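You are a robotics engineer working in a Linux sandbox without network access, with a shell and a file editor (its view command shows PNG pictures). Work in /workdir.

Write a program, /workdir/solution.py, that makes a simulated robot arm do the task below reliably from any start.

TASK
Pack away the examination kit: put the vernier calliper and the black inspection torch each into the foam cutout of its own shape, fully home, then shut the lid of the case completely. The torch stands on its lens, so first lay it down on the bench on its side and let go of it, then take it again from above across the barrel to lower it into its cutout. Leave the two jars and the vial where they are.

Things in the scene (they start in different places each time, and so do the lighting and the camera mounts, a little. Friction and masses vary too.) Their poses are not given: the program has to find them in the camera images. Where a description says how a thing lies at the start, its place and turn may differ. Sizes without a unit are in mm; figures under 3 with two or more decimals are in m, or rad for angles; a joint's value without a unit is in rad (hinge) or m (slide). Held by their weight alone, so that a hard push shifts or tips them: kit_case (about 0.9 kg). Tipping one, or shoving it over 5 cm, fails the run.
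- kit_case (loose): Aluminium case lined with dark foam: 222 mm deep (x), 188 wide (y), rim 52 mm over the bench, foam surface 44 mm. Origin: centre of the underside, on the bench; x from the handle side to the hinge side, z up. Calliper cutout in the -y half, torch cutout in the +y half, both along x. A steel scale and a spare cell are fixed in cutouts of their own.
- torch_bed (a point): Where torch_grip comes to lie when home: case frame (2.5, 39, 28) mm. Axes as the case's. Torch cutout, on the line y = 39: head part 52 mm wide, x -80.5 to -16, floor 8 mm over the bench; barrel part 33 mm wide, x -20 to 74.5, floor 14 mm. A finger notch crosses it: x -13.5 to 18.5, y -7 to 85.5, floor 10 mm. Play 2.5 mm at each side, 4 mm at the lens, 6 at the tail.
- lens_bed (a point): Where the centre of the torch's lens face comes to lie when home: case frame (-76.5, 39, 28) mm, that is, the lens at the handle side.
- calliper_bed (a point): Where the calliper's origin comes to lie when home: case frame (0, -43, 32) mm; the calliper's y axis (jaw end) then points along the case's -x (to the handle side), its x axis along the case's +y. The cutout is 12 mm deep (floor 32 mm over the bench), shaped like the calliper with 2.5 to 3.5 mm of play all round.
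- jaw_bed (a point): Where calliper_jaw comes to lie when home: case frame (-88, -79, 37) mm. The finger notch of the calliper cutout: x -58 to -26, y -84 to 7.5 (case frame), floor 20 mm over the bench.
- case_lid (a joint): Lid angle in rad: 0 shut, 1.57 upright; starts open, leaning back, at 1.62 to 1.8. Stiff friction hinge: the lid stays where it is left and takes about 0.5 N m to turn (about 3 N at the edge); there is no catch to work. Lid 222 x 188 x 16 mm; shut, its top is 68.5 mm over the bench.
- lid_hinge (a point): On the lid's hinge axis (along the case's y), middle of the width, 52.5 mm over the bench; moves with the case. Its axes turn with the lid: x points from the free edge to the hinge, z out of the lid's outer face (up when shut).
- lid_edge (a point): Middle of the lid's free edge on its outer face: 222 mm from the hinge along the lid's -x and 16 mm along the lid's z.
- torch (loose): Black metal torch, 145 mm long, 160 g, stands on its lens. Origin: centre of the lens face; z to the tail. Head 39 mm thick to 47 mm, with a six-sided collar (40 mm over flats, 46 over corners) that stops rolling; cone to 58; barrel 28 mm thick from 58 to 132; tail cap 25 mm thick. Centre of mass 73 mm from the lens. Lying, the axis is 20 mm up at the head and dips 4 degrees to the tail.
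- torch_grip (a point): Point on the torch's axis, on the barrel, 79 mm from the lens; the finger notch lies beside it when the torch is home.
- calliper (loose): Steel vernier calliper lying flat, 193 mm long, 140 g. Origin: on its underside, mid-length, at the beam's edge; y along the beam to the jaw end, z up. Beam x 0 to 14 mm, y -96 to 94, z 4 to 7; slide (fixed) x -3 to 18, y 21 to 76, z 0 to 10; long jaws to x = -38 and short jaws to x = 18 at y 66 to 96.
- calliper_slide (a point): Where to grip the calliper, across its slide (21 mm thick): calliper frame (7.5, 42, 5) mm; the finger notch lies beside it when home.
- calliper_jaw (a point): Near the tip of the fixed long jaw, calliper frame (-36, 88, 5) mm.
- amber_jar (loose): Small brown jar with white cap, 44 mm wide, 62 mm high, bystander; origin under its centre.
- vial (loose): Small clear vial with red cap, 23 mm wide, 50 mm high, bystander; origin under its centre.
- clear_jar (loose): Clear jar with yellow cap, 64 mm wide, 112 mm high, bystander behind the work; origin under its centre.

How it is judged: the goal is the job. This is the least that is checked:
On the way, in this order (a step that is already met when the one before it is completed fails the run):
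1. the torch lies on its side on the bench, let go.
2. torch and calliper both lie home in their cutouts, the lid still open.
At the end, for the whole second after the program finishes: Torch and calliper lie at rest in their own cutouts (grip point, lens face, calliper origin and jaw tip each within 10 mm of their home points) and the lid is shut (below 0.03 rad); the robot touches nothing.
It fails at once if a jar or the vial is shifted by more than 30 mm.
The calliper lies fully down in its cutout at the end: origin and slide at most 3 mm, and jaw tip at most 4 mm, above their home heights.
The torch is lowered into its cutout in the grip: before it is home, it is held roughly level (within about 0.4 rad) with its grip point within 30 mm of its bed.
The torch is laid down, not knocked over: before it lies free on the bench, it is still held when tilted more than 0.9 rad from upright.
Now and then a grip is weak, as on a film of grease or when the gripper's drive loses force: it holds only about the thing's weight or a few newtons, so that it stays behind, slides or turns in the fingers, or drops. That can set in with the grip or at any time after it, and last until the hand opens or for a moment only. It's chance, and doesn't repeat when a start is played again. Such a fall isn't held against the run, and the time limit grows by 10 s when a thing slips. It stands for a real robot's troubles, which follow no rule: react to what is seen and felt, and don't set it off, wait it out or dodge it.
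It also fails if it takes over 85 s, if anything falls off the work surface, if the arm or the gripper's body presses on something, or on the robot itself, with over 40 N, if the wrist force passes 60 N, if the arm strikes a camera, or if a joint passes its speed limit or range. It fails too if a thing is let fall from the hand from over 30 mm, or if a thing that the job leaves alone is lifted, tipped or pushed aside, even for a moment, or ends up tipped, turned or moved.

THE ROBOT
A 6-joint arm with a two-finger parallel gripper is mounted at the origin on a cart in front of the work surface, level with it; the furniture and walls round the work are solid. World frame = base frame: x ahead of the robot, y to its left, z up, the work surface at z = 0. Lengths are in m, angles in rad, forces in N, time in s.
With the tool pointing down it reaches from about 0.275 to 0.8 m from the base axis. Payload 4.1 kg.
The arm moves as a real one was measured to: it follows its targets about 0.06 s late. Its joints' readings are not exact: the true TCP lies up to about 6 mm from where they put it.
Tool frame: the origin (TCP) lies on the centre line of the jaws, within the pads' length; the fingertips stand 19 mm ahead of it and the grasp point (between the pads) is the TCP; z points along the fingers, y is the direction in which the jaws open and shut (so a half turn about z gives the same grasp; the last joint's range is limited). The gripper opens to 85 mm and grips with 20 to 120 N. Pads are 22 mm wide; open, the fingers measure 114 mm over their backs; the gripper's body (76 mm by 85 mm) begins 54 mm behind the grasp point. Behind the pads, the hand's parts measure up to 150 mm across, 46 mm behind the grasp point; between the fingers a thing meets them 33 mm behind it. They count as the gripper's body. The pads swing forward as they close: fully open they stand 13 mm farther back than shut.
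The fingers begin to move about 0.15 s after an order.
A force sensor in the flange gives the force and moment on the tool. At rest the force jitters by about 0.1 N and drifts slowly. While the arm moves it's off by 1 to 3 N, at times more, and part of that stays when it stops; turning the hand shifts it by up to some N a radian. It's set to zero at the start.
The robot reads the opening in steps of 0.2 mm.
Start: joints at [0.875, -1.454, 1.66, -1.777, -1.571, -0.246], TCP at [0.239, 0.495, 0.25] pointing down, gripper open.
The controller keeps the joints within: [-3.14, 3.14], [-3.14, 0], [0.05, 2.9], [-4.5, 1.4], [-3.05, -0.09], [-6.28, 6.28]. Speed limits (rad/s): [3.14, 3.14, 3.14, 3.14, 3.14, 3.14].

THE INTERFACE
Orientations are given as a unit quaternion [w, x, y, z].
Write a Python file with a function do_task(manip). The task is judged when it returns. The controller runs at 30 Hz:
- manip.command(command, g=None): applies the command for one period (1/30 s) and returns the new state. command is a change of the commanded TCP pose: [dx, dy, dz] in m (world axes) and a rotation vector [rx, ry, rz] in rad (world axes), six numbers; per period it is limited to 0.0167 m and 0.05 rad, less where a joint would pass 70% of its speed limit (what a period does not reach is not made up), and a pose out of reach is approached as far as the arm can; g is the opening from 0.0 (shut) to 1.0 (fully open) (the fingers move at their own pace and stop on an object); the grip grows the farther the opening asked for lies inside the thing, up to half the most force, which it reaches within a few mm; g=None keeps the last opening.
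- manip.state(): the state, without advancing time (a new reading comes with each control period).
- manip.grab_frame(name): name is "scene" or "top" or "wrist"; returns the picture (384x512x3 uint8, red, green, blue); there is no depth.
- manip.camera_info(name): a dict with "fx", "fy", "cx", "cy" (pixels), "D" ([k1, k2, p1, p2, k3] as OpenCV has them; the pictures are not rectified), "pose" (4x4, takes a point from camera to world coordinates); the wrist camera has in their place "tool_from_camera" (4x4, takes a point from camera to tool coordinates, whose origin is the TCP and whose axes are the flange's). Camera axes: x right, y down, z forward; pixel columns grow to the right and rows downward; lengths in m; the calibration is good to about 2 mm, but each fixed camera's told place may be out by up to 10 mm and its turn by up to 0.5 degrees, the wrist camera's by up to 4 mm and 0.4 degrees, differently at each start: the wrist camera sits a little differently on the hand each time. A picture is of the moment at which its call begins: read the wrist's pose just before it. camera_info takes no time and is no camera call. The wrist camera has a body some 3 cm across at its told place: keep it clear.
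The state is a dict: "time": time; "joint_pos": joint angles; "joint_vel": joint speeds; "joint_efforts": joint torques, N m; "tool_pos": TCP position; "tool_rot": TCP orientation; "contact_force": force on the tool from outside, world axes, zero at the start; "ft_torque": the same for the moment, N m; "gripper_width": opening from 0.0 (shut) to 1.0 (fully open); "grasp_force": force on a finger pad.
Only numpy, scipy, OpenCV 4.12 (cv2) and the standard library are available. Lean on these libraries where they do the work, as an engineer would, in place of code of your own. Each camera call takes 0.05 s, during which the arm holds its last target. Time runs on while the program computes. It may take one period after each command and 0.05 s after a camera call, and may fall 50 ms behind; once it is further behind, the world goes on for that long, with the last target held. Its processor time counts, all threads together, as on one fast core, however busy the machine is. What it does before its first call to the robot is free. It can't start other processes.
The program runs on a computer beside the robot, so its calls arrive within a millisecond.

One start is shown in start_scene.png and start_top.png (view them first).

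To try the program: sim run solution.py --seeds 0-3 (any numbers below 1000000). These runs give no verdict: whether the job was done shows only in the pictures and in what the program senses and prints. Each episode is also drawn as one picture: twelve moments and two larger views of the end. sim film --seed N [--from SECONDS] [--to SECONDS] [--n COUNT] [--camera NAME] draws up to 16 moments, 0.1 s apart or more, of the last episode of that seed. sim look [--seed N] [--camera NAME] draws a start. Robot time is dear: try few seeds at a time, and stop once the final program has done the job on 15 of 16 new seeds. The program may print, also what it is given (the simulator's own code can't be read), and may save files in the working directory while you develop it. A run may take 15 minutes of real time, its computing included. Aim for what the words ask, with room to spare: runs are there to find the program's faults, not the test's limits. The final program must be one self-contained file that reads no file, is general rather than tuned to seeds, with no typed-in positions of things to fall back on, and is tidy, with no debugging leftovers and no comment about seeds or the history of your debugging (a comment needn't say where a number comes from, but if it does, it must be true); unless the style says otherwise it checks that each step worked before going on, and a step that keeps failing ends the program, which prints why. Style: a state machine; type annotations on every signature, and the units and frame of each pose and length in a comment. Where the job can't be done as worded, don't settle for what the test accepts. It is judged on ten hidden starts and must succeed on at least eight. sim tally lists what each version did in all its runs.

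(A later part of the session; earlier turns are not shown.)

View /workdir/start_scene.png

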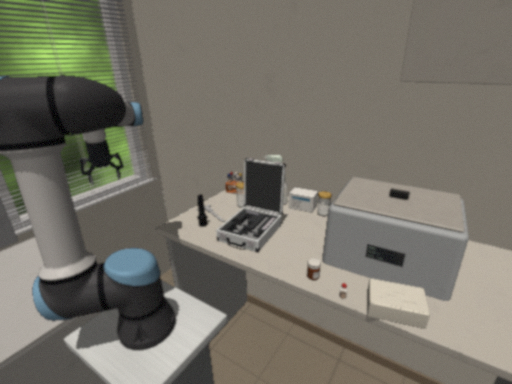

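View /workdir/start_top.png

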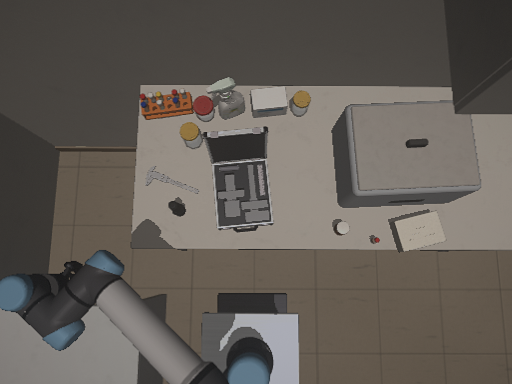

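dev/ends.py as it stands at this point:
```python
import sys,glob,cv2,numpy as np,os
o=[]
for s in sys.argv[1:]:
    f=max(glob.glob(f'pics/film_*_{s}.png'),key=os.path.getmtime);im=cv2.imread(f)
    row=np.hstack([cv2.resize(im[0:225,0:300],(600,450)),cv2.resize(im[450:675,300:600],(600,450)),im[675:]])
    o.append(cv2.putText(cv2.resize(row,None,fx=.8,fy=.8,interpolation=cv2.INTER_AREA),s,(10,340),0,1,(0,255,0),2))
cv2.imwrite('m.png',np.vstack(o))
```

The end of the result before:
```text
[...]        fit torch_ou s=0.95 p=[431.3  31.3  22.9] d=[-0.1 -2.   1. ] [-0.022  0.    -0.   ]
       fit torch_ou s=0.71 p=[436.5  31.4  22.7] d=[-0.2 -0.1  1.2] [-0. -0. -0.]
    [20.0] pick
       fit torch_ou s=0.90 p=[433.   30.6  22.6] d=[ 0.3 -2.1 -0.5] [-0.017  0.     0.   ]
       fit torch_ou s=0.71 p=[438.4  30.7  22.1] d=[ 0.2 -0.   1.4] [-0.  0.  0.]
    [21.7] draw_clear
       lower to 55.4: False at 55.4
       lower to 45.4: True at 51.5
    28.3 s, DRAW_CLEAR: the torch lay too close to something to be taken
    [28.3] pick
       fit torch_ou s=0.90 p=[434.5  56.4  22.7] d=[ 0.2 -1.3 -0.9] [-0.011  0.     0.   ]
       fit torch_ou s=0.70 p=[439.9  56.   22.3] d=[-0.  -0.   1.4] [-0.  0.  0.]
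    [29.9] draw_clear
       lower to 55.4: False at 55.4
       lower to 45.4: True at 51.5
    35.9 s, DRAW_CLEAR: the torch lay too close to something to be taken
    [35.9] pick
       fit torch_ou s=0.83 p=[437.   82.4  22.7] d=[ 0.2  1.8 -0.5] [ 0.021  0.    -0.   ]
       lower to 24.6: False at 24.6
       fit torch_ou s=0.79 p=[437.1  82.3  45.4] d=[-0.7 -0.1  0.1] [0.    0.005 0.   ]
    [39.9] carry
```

```bash
cd /workdir && md5sum solution.py && sim run solution.py --seeds 200-203 && python3 dev/ends.py 200 201 202 203
```

View /workdir/m.png

```text
a2de028f25ba8fd743e9b68b667e7eed  solution.py
seed 200: ran (48.24 s, 1.12 s of it while the program computed)
  peaks (forces smoothed over 0.04 s; joint_speed as a share of its limit): {'wrist_N': 7.78, 'joint_speed': 0.57}
  printed:
    Kit packed and lid shut after 46.9 s
seed 201: ran (46.29 s, 1.01 s of it while the program computed)
  peaks (forces smoothed over 0.04 s; joint_speed as a share of its limit): {'wrist_N': 10.46, 'joint_speed': 0.57}
  printed:
    Kit packed and lid shut after 45.0 s
seed 202: ran (48.45 s, 1.23 s of it while the program computed)
  peaks (forces smoothed over 0.04 s; joint_speed as a share of its limit): {'wrist_N': 9.6, 'joint_speed': 0.57}
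  printed:
    Kit packed and lid shut after 47.1 s
seed 203: ran (48.37 s, 1.22 s of it while the program computed)
  peaks (forces smoothed over 0.04 s; joint_speed as a share of its limit): {'wrist_N': 8.38, 'joint_speed': 0.58}
  printed:
    Kit packed and lid shut after 47.1 s
seed 200 drawn, picture: /workdir/pics/film_40_200.png
seed 201 drawn, picture: /workdir/pics/film_40_201.png
seed 202 drawn, picture: /workdir/pics/film_40_202.png
seed 203 drawn, picture: /workdir/pics/film_40_203.png
4 run
```

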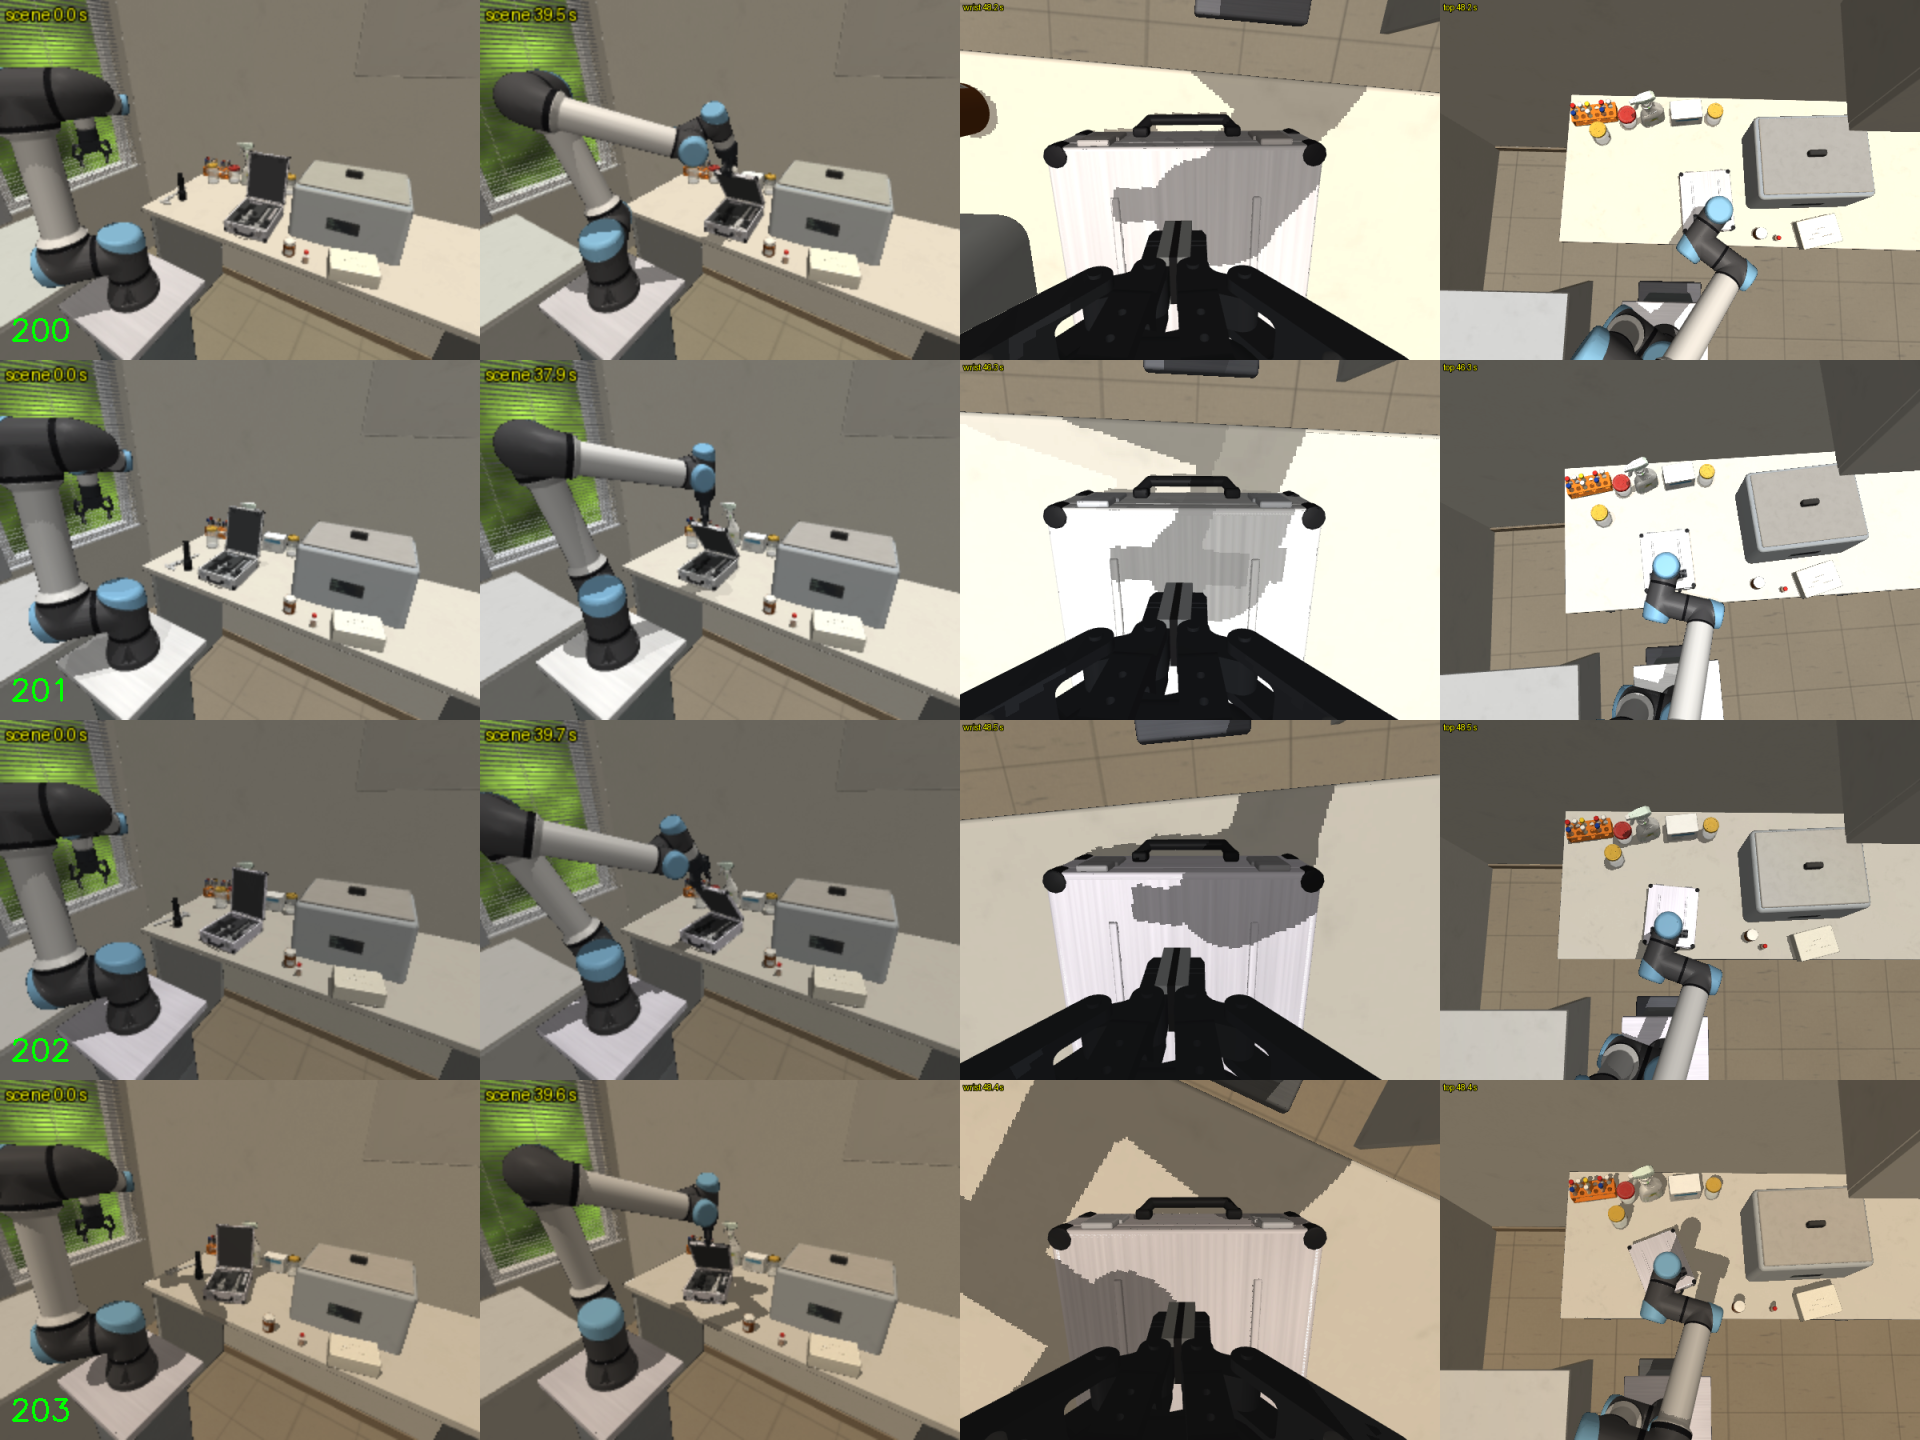

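```bash
cd /workdir && sim run solution.py --seeds 204-207 && python3 dev/ends.py 204 205 206 207
```

View /workdir/m.png

```text
seed 204: ran (50.03 s, 0.95 s of it while the program computed)
  peaks (forces smoothed over 0.04 s; joint_speed as a share of its limit): {'wrist_N': 9.2, 'joint_speed': 0.57}
  printed:
    Kit packed and lid shut after 48.7 s
seed 205: ran (46.9 s, 0.92 s of it while the program computed)
  peaks (forces smoothed over 0.04 s; joint_speed as a share of its limit): {'wrist_N': 6.76, 'joint_speed': 0.57}
  printed:
    Kit packed and lid shut after 45.6 s
seed 206: ran (49.78 s, 1.13 s of it while the program computed)
  peaks (forces smoothed over 0.04 s; joint_speed as a share of its limit): {'wrist_N': 7.26, 'joint_speed': 0.57}
  printed:
    Kit packed and lid shut after 48.5 s
seed 207: ran (47.25 s, 1.23 s of it while the program computed)
  peaks (forces smoothed over 0.04 s; joint_speed as a share of its limit): {'wrist_N': 6.63, 'joint_speed': 0.57}
  printed:
    Kit packed and lid shut after 46.0 s
seed 204 drawn, picture: /workdir/pics/film_44_204.png
seed 205 drawn, picture: /workdir/pics/film_44_205.png
seed 206 drawn, picture: /workdir/pics/film_44_206.png
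seed 207 drawn, picture: /workdir/pics/film_44_207.png
4 run
```

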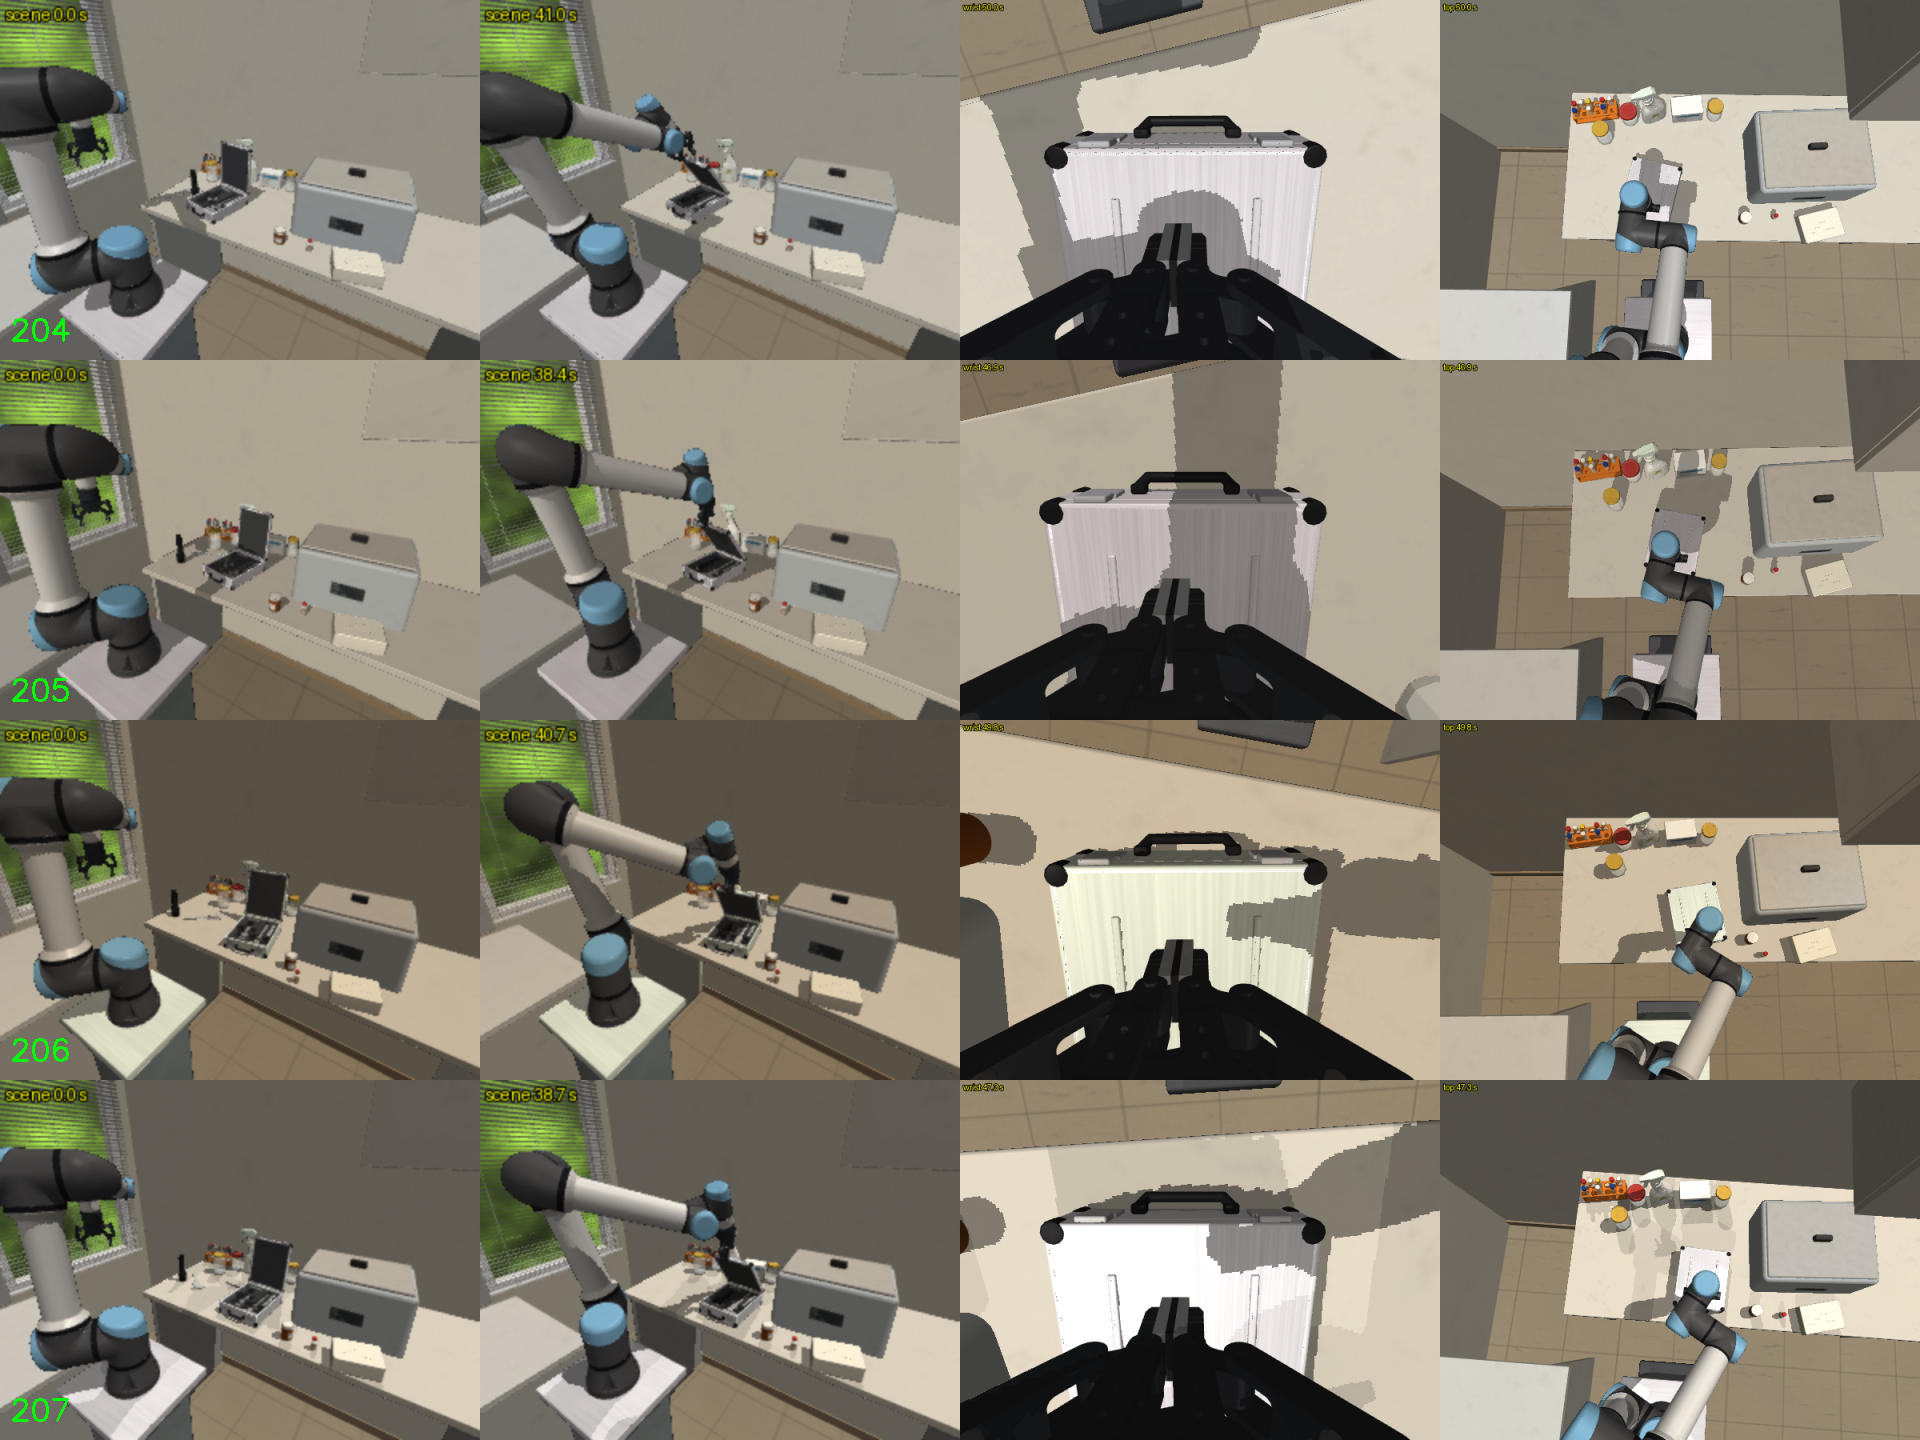

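```bash
cd /workdir && sim run solution.py --seeds 208-211 && python3 dev/ends.py 208 209 210 211
```

View /workdir/m.png

```text
seed 208: ran (56.84 s, 1.11 s of it while the program computed)
  peaks (forces smoothed over 0.04 s; joint_speed as a share of its limit): {'wrist_N': 7.1, 'joint_speed': 0.57}
  printed:
    30.5 s, DRAW_CLEAR: the calliper lay too close to something to be taken
    Kit packed and lid shut after 55.5 s
seed 209: ran (47.6 s, 1.22 s of it while the program computed)
  peaks (forces smoothed over 0.04 s; joint_speed as a share of its limit): {'wrist_N': 7.79, 'joint_speed': 0.57}
  printed:
    Kit packed and lid shut after 46.3 s
seed 210: ran (47.48 s, 1.13 s of it while the program computed)
  peaks (forces smoothed over 0.04 s; joint_speed as a share of its limit): {'wrist_N': 10.7, 'joint_speed': 0.58}
  printed:
    Kit packed and lid shut after 46.2 s
seed 211: ran (46.99 s, 1.27 s of it while the program computed)
  peaks (forces smoothed over 0.04 s; joint_speed as a share of its limit): {'wrist_N': 9.74, 'joint_speed': 0.57}
  printed:
    Kit packed and lid shut after 45.7 s
seed 208 drawn, picture: /workdir/pics/film_48_208.png
seed 209 drawn, picture: /workdir/pics/film_48_209.png
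seed 210 drawn, picture: /workdir/pics/film_48_210.png
seed 211 drawn, picture: /workdir/pics/film_48_211.png
4 run
```

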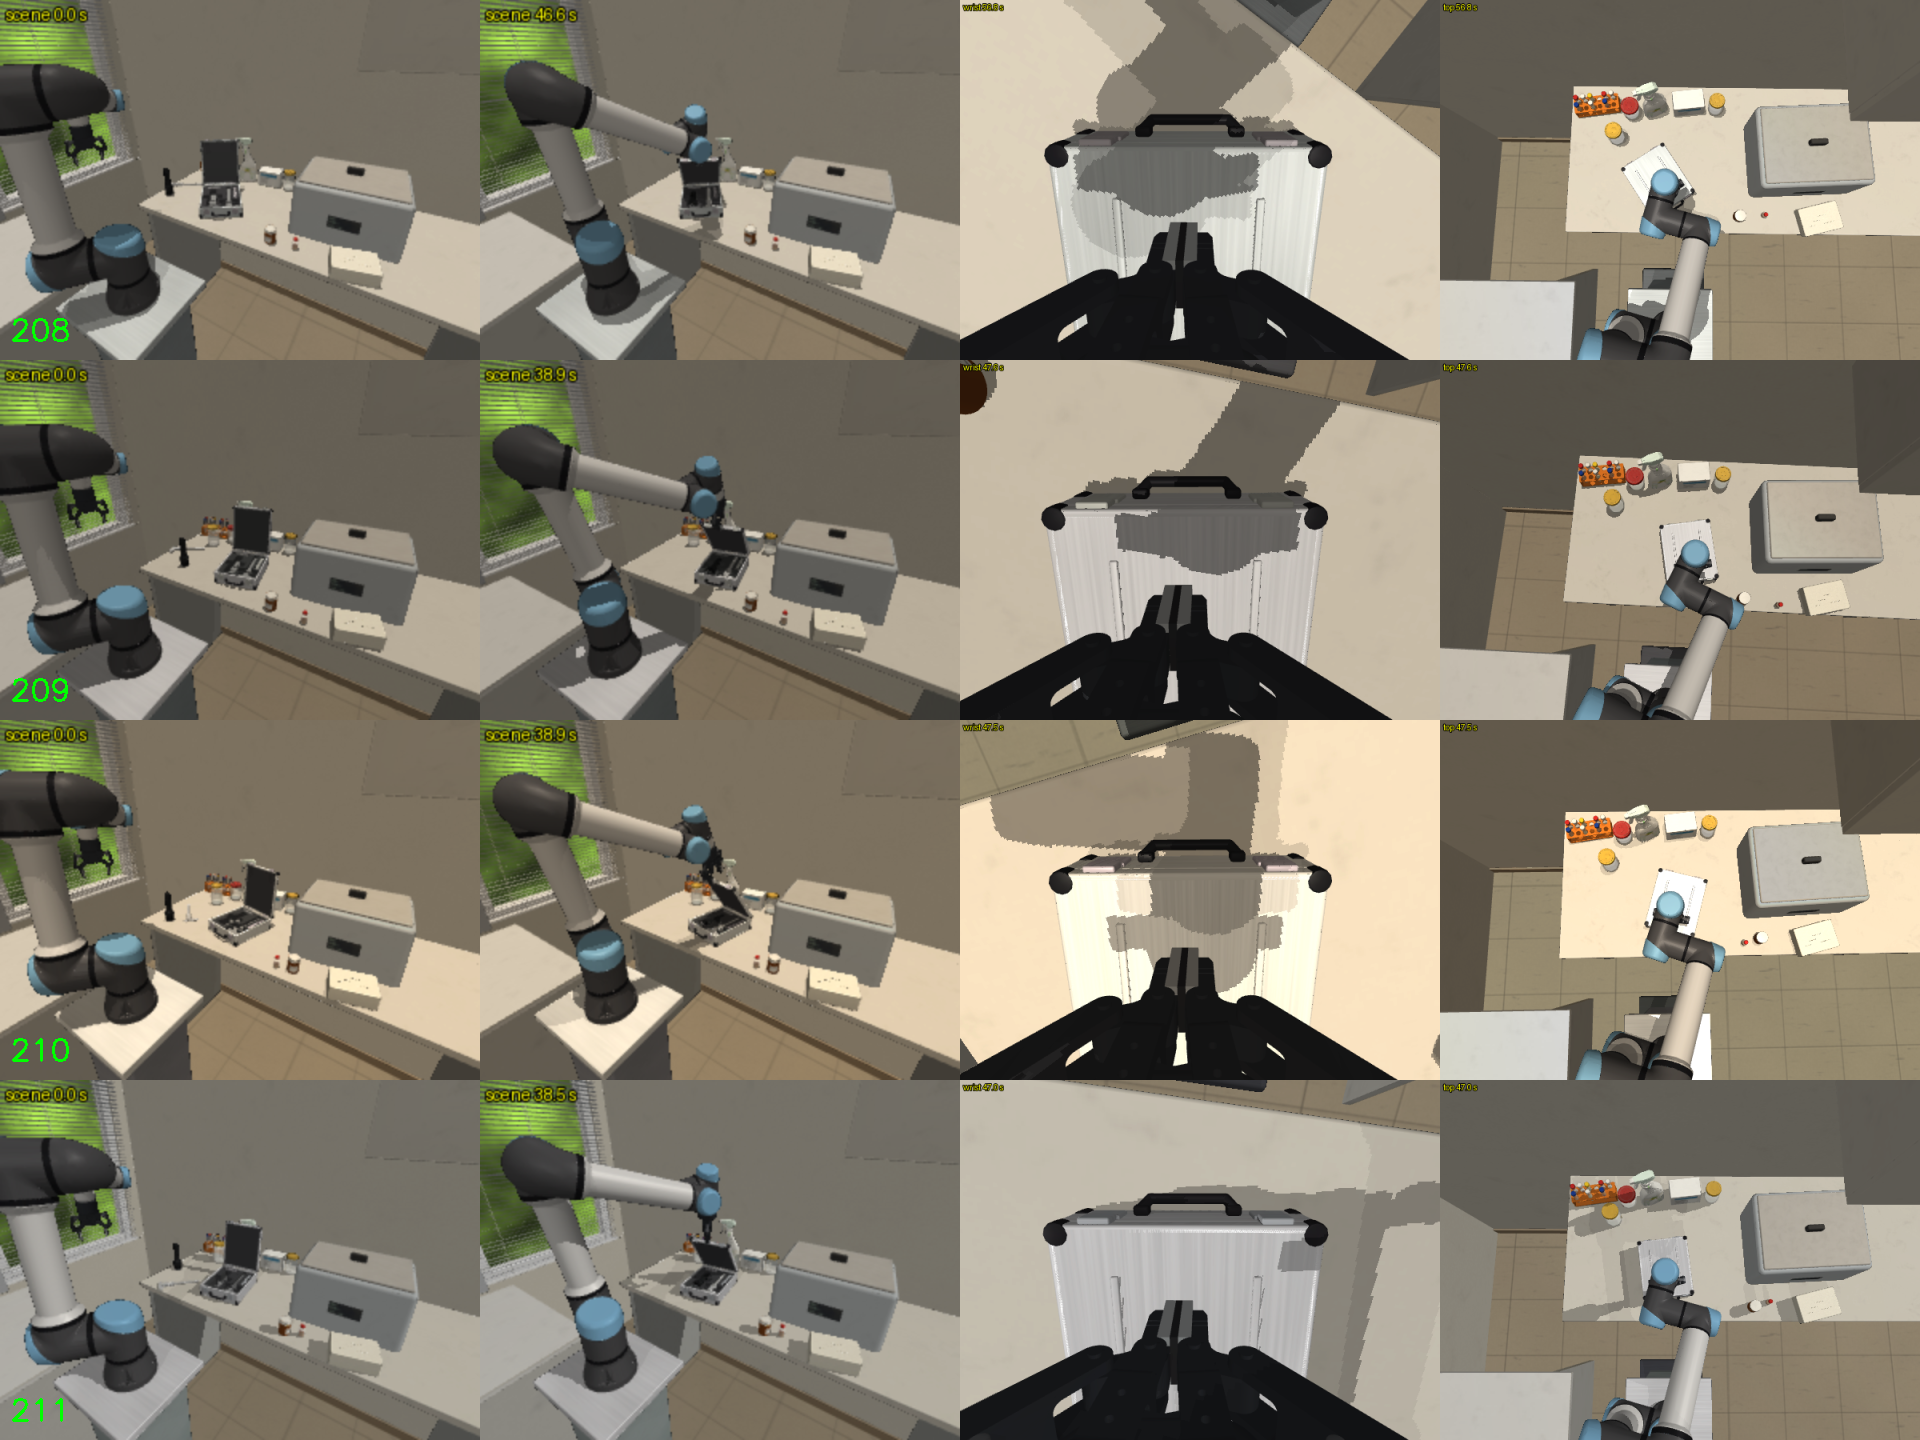

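```bash
cd /workdir && sim run solution.py --seeds 212-215 | tee o.txt && python3 dev/ends.py 212 213 214 215
```

View /workdir/m.png

```text
seed 212: ran (45.96 s, 0.97 s of it while the program computed)
  peaks (forces smoothed over 0.04 s; joint_speed as a share of its limit): {'wrist_N': 8.63, 'joint_speed': 0.58}
  printed:
    Kit packed and lid shut after 44.7 s
seed 213: ran (48.08 s, 0.87 s of it while the program computed)
  peaks (forces smoothed over 0.04 s; joint_speed as a share of its limit): {'wrist_N': 8.76, 'joint_speed': 0.57}
  printed:
    Kit packed and lid shut after 46.8 s
seed 214: ran (53.42 s, 1.53 s of it while the program computed)
  peaks (forces smoothed over 0.04 s; joint_speed as a share of its limit): {'wrist_N': 9.35, 'joint_speed': 0.57}
  printed:
    8.5 s, GRASP_UPRIGHT: the torch slipped in the fingers
    Kit packed and lid shut after 52.1 s
seed 215: ran (38.05 s, 1.45 s of it while the program computed)
  peaks (forces smoothed over 0.04 s; joint_speed as a share of its limit): {'wrist_N': 10.35, 'joint_speed': 0.59}
  printed:
    8.8 s, GRASP_UPRIGHT: the grip on the torch has gone weak
    21.4 s, PICK: the torch slipped in the fingers
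    26.5 s, PICK: the torch slipped in the fingers
    31.6 s, PICK: the torch slipped in the fingers
    36.7 s, PICK: the torch slipped in the fingers
    Giving up in PICK: the torch slipped in the fingers
seed 212 drawn, picture: /workdir/pics/film_52_212.png
seed 213 drawn, picture: /workdir/pics/film_52_213.png
seed 214 drawn, picture: /workdir/pics/film_52_214.png
seed 215 drawn, picture: /workdir/pics/film_52_215.png
4 run
```

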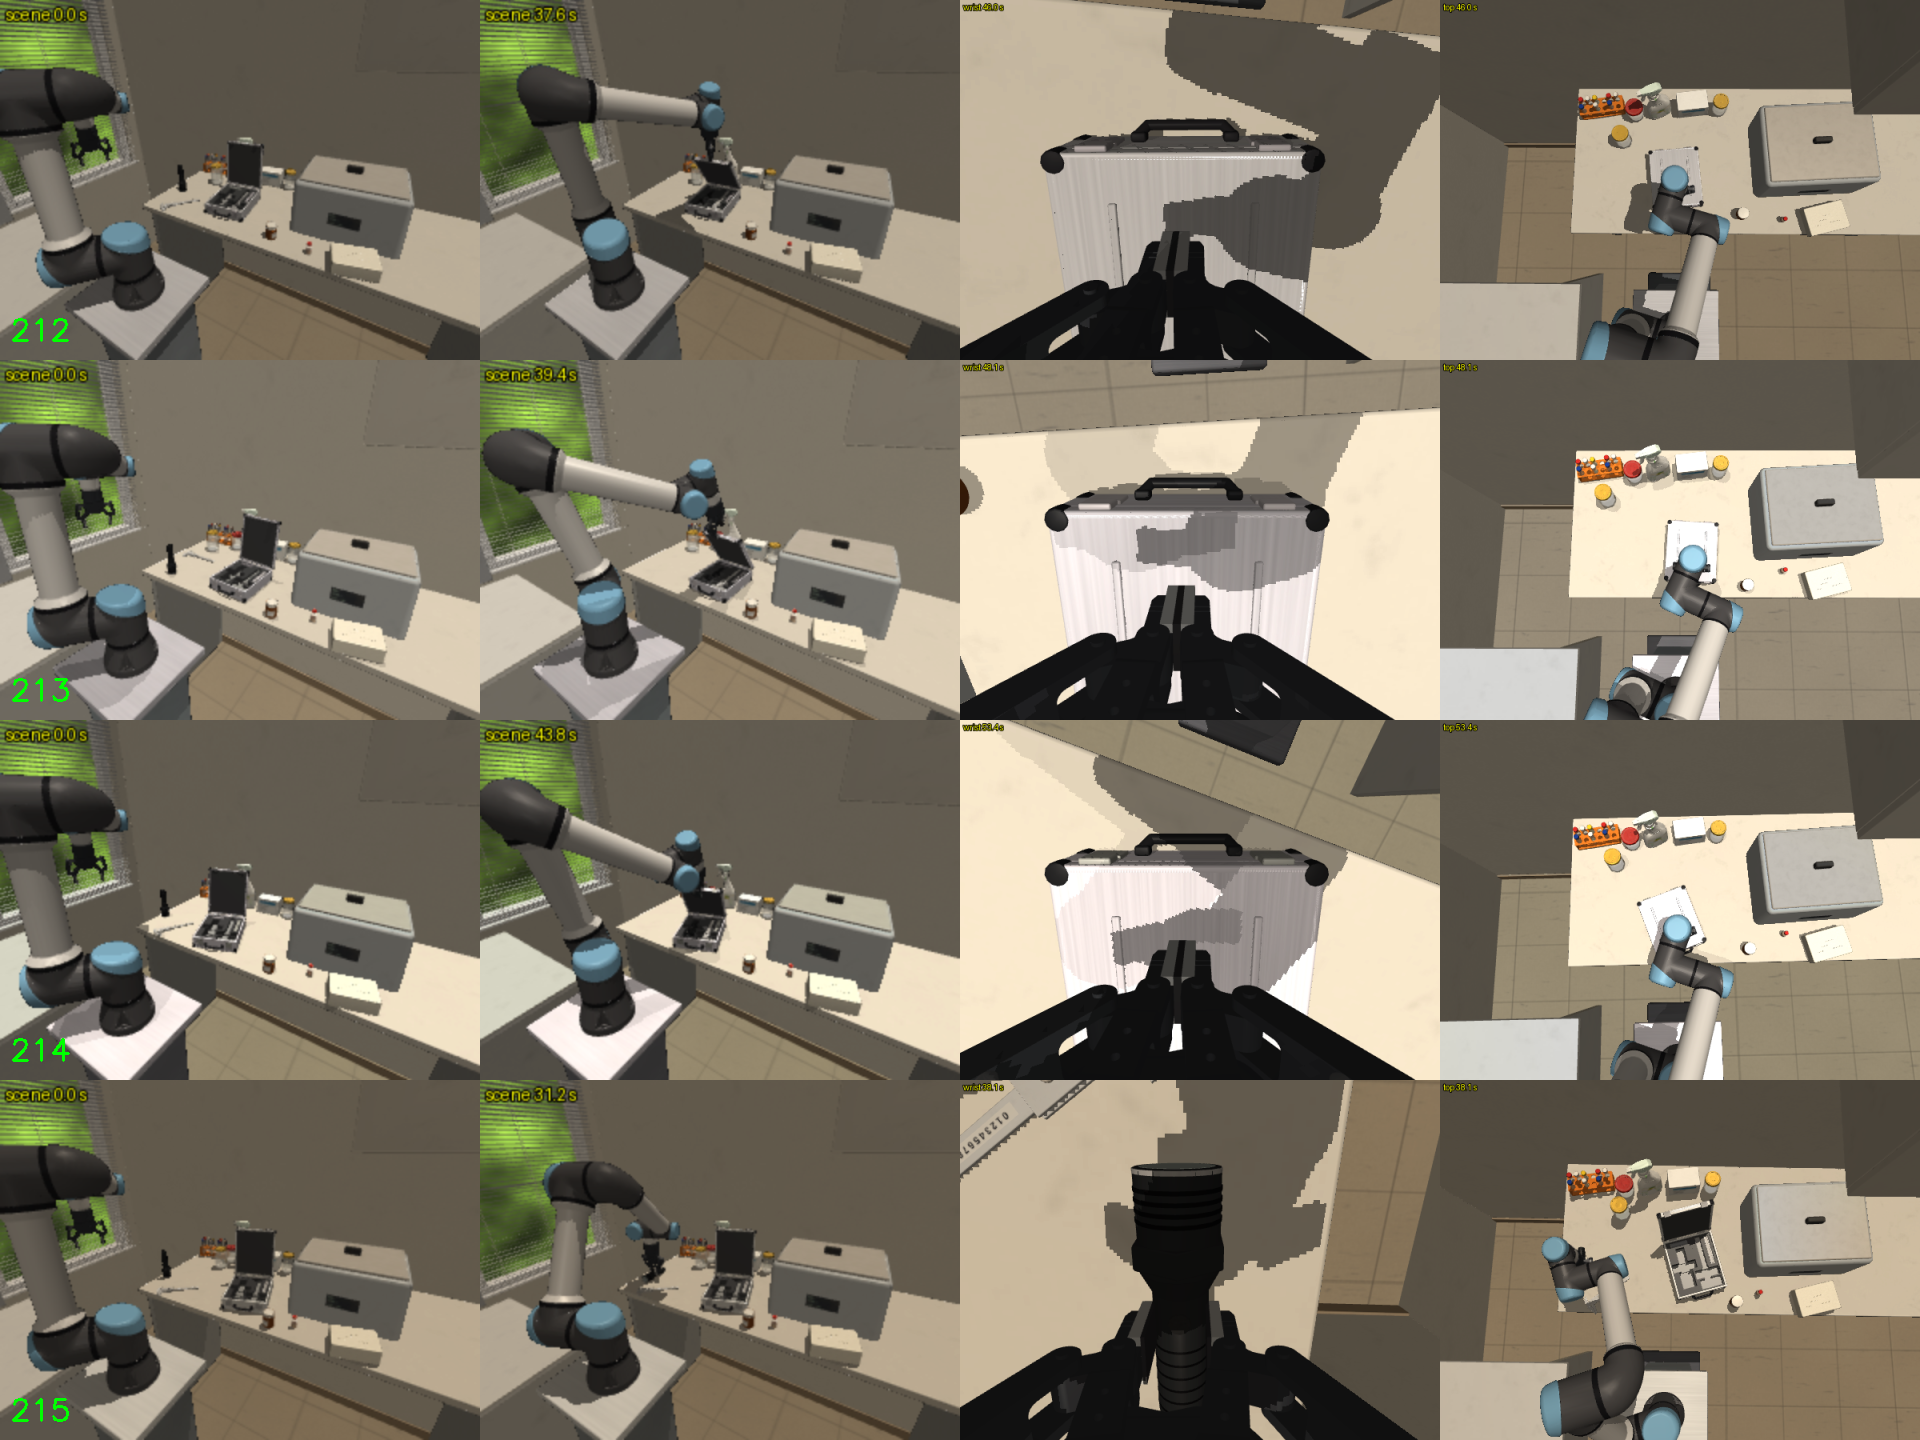

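```bash
cd /workdir && sim film --seed 215 --from 18.5 --to 27 --n 12 --camera wrist && cp $(ls -t pics/part_*_215.png | head -1) m2.png
python3 - <<'E'
import subprocess,re,cv2,numpy as np
end={200:46.9,201:45.0,202:47.1,203:47.1,204:48.7,205:45.6,206:48.5,207:46.0,208:55.5,209:46.3,210:46.2,211:45.7,212:44.7,213:46.8,214:52.1}
o=[]
for s,t in end.items():
    r=subprocess.run(f'sim film --seed {s} --from {t-6.1:.1f} --to {t-5.9:.1f} --n 1 --camera wrist',shell=True,capture_output=True,text=True).stdout
    im=cv2.imread(re.search(r'/\S+png',r).group());print(s,im.shape,end='; ')
    h,w=im.shape[:2]
    if w>1.4*h: im=im[:,:h*4//3]
    o.append(cv2.putText(cv2.resize(im,(480,360)),str(s),(8,350),0,1,(0,255,0),2))
o.append(o[0]*0)
cv2.imwrite('m.png',np.vstack([np.hstack(o[i:i+4]) for i in range(0,16,4)]))
E
echo; sim tally | tail -8; md5sum solution.py
```

View /workdir/m2.png

View /workdir/m.png

```text
picture: /workdir/pics/part_6_215.png
200 (450, 1200, 3); 201 (450, 1200, 3); 202 (450, 1200, 3); 203 (450, 1200, 3); 204 (450, 1200, 3); 205 (450, 1200, 3); 206 (450, 1200, 3); 207 (450, 1200, 3); 208 (450, 1200, 3); 209 (450, 1200, 3); 210 (450, 1200, 3); 211 (450, 1200, 3); 212 (450, 1200, 3); 213 (450, 1200, 3); 214 (450, 1200, 3); 
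version 15, dev/dbg63.py: 1 runs, on seeds 63; peak wrist force 7 N, highest fall 53 mm, largest shift of a thing to be left alone 0 mm
version 16, dev/dbg61.py: 1 runs, on seeds 61; peak wrist force 8 N, highest fall 21 mm, largest shift of a thing to be left alone 0 mm
version 17, dev/dbg64.py: 1 runs, on seeds 64; peak wrist force 9 N, highest fall 1 mm, largest shift of a thing to be left alone 0 mm
version 18, solution.py: 4 runs, on seeds 100-103; peak wrist force 10 N, highest fall 0 mm, largest shift of a thing to be left alone 0 mm
version 19, dev/dbg.py: 1 runs, on seeds 103; peak wrist force 4 N, highest fall 0 mm, largest shift of a thing to be left alone 0 mm
version 20, solution.py as it stands: 18 runs, on seeds 38,55,200-215; peak wrist force 11 N, highest fall 0 mm, largest shift of a thing to be left alone 0 mm
version 21, dev/dbg65.py: 1 runs, on seeds 65; peak wrist force 7 N, highest fall 0 mm, largest shift of a thing to be left alone 0 mm
version 22, dev/dbg5.py: 1 runs, on seeds 5; peak wrist force 18 N, highest fall 44 mm, largest shift of a thing to be left alone 0 mm
a2de028f25ba8fd743e9b68b667e7eed  solution.py
```

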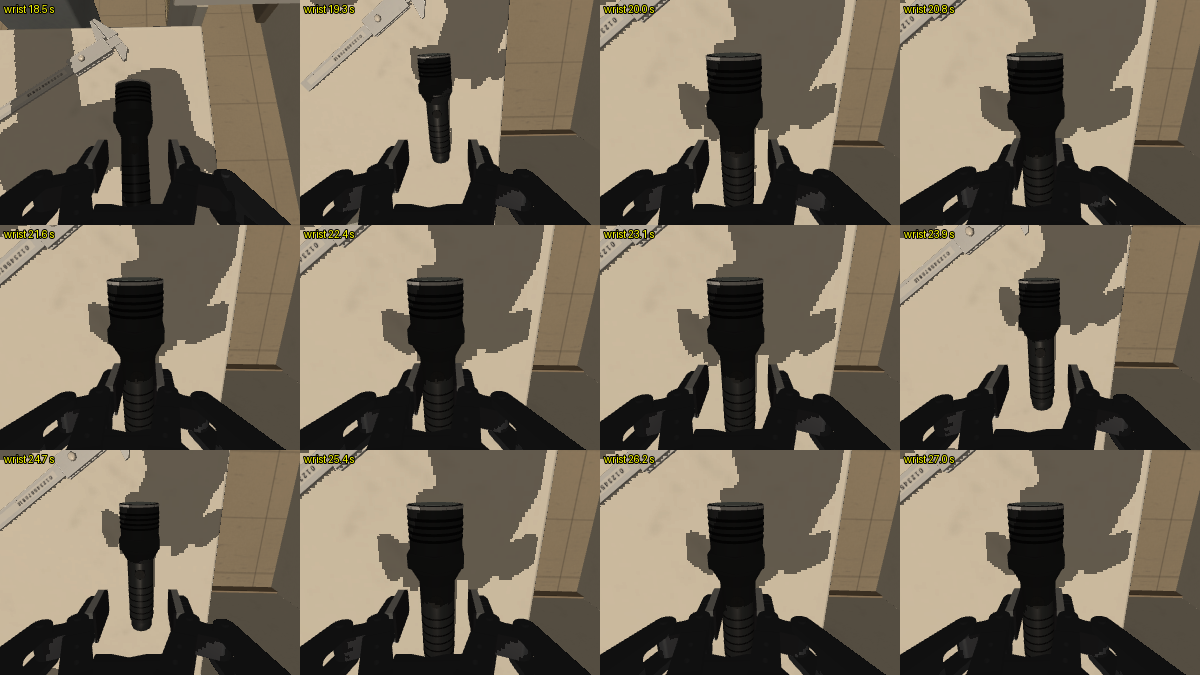

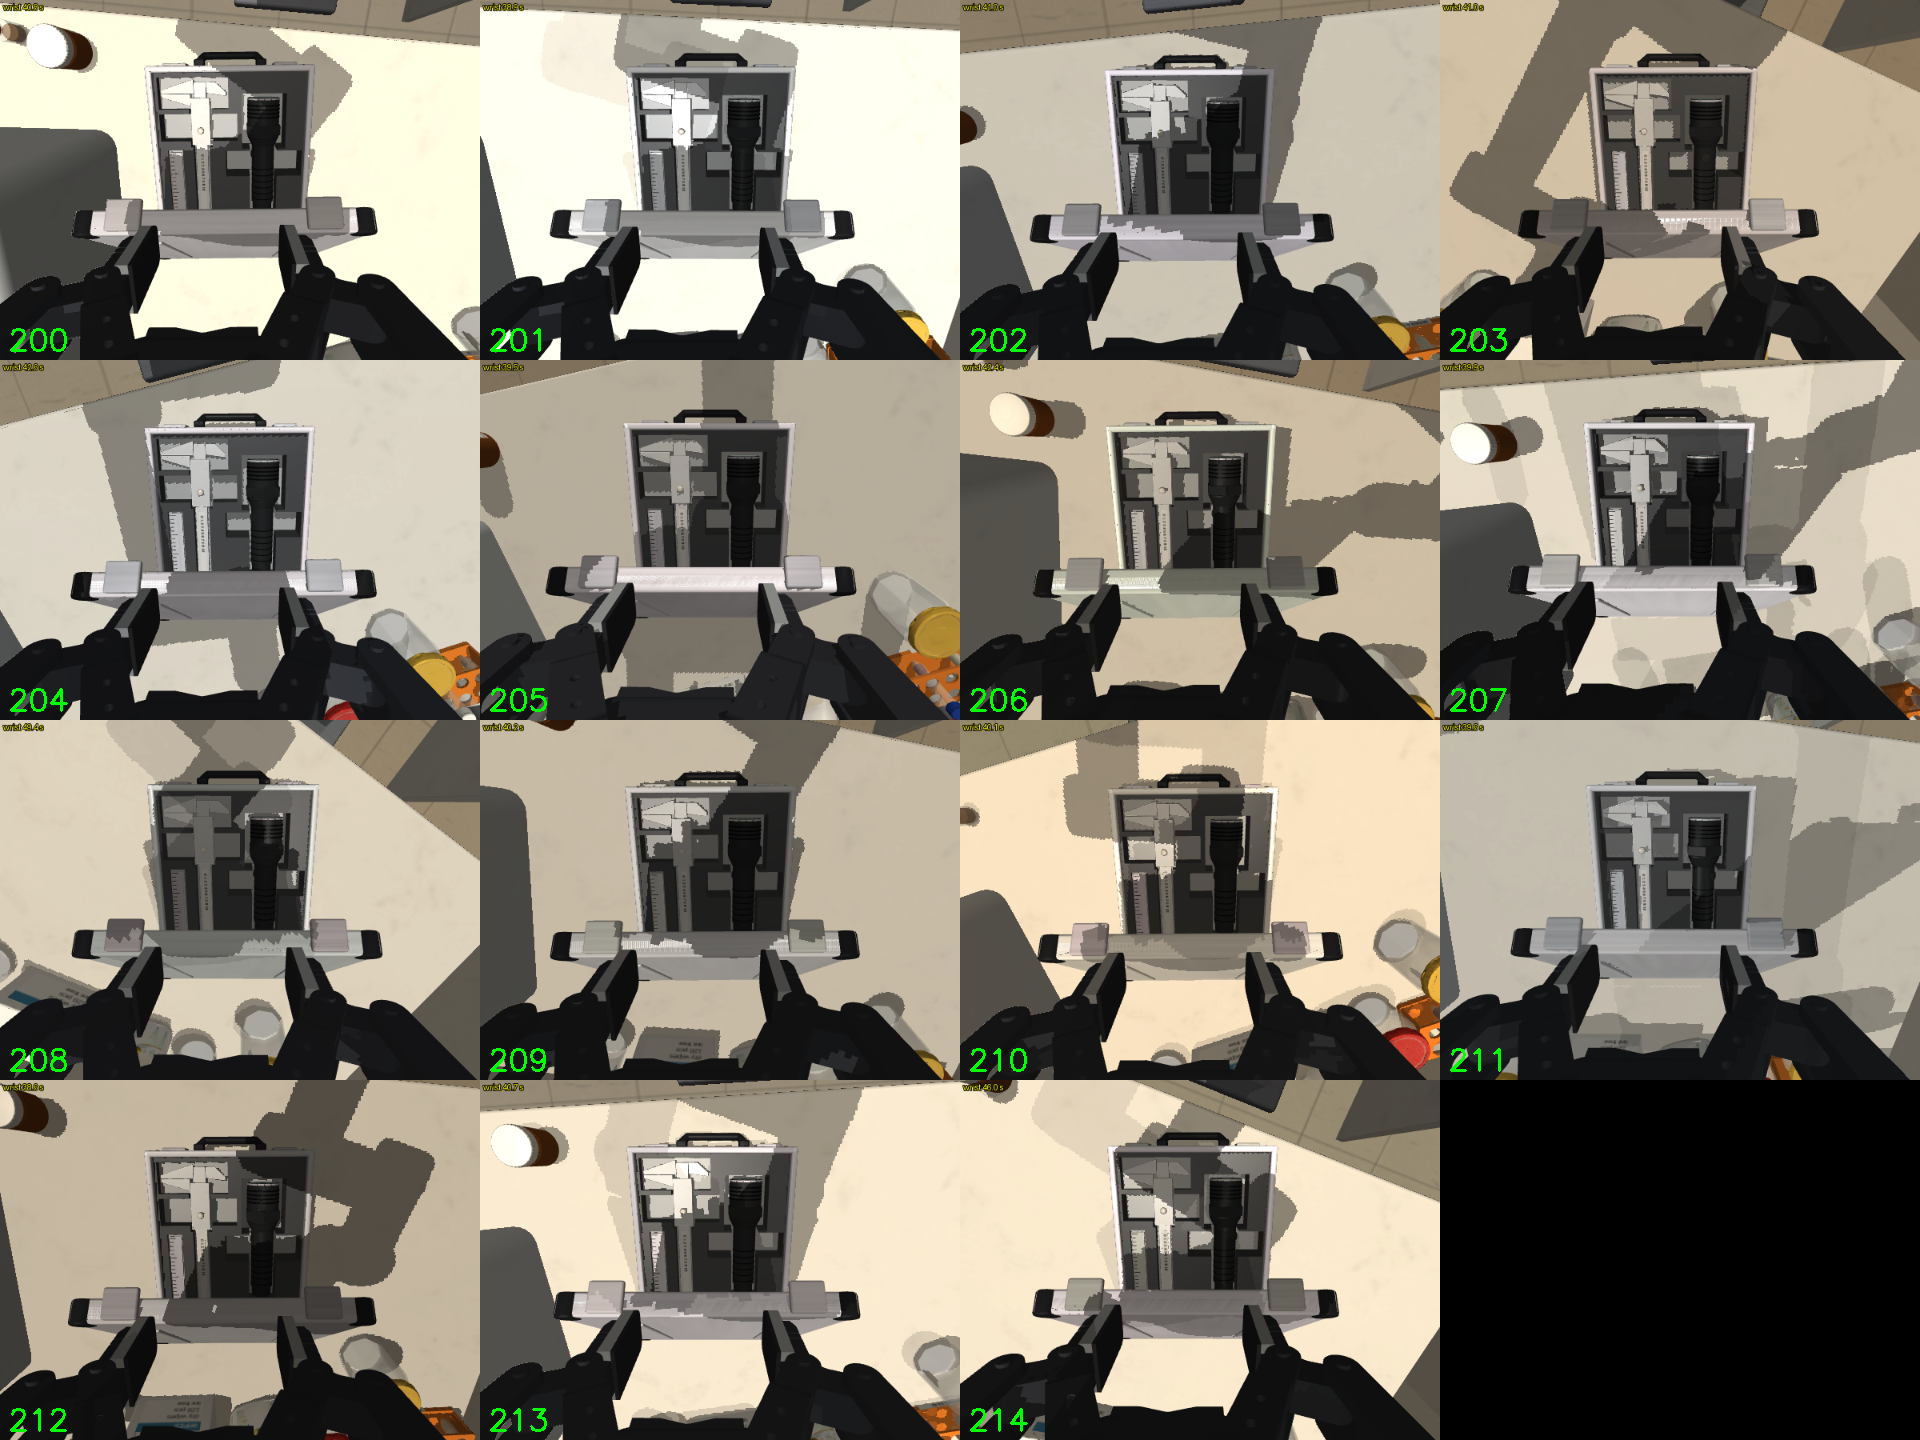

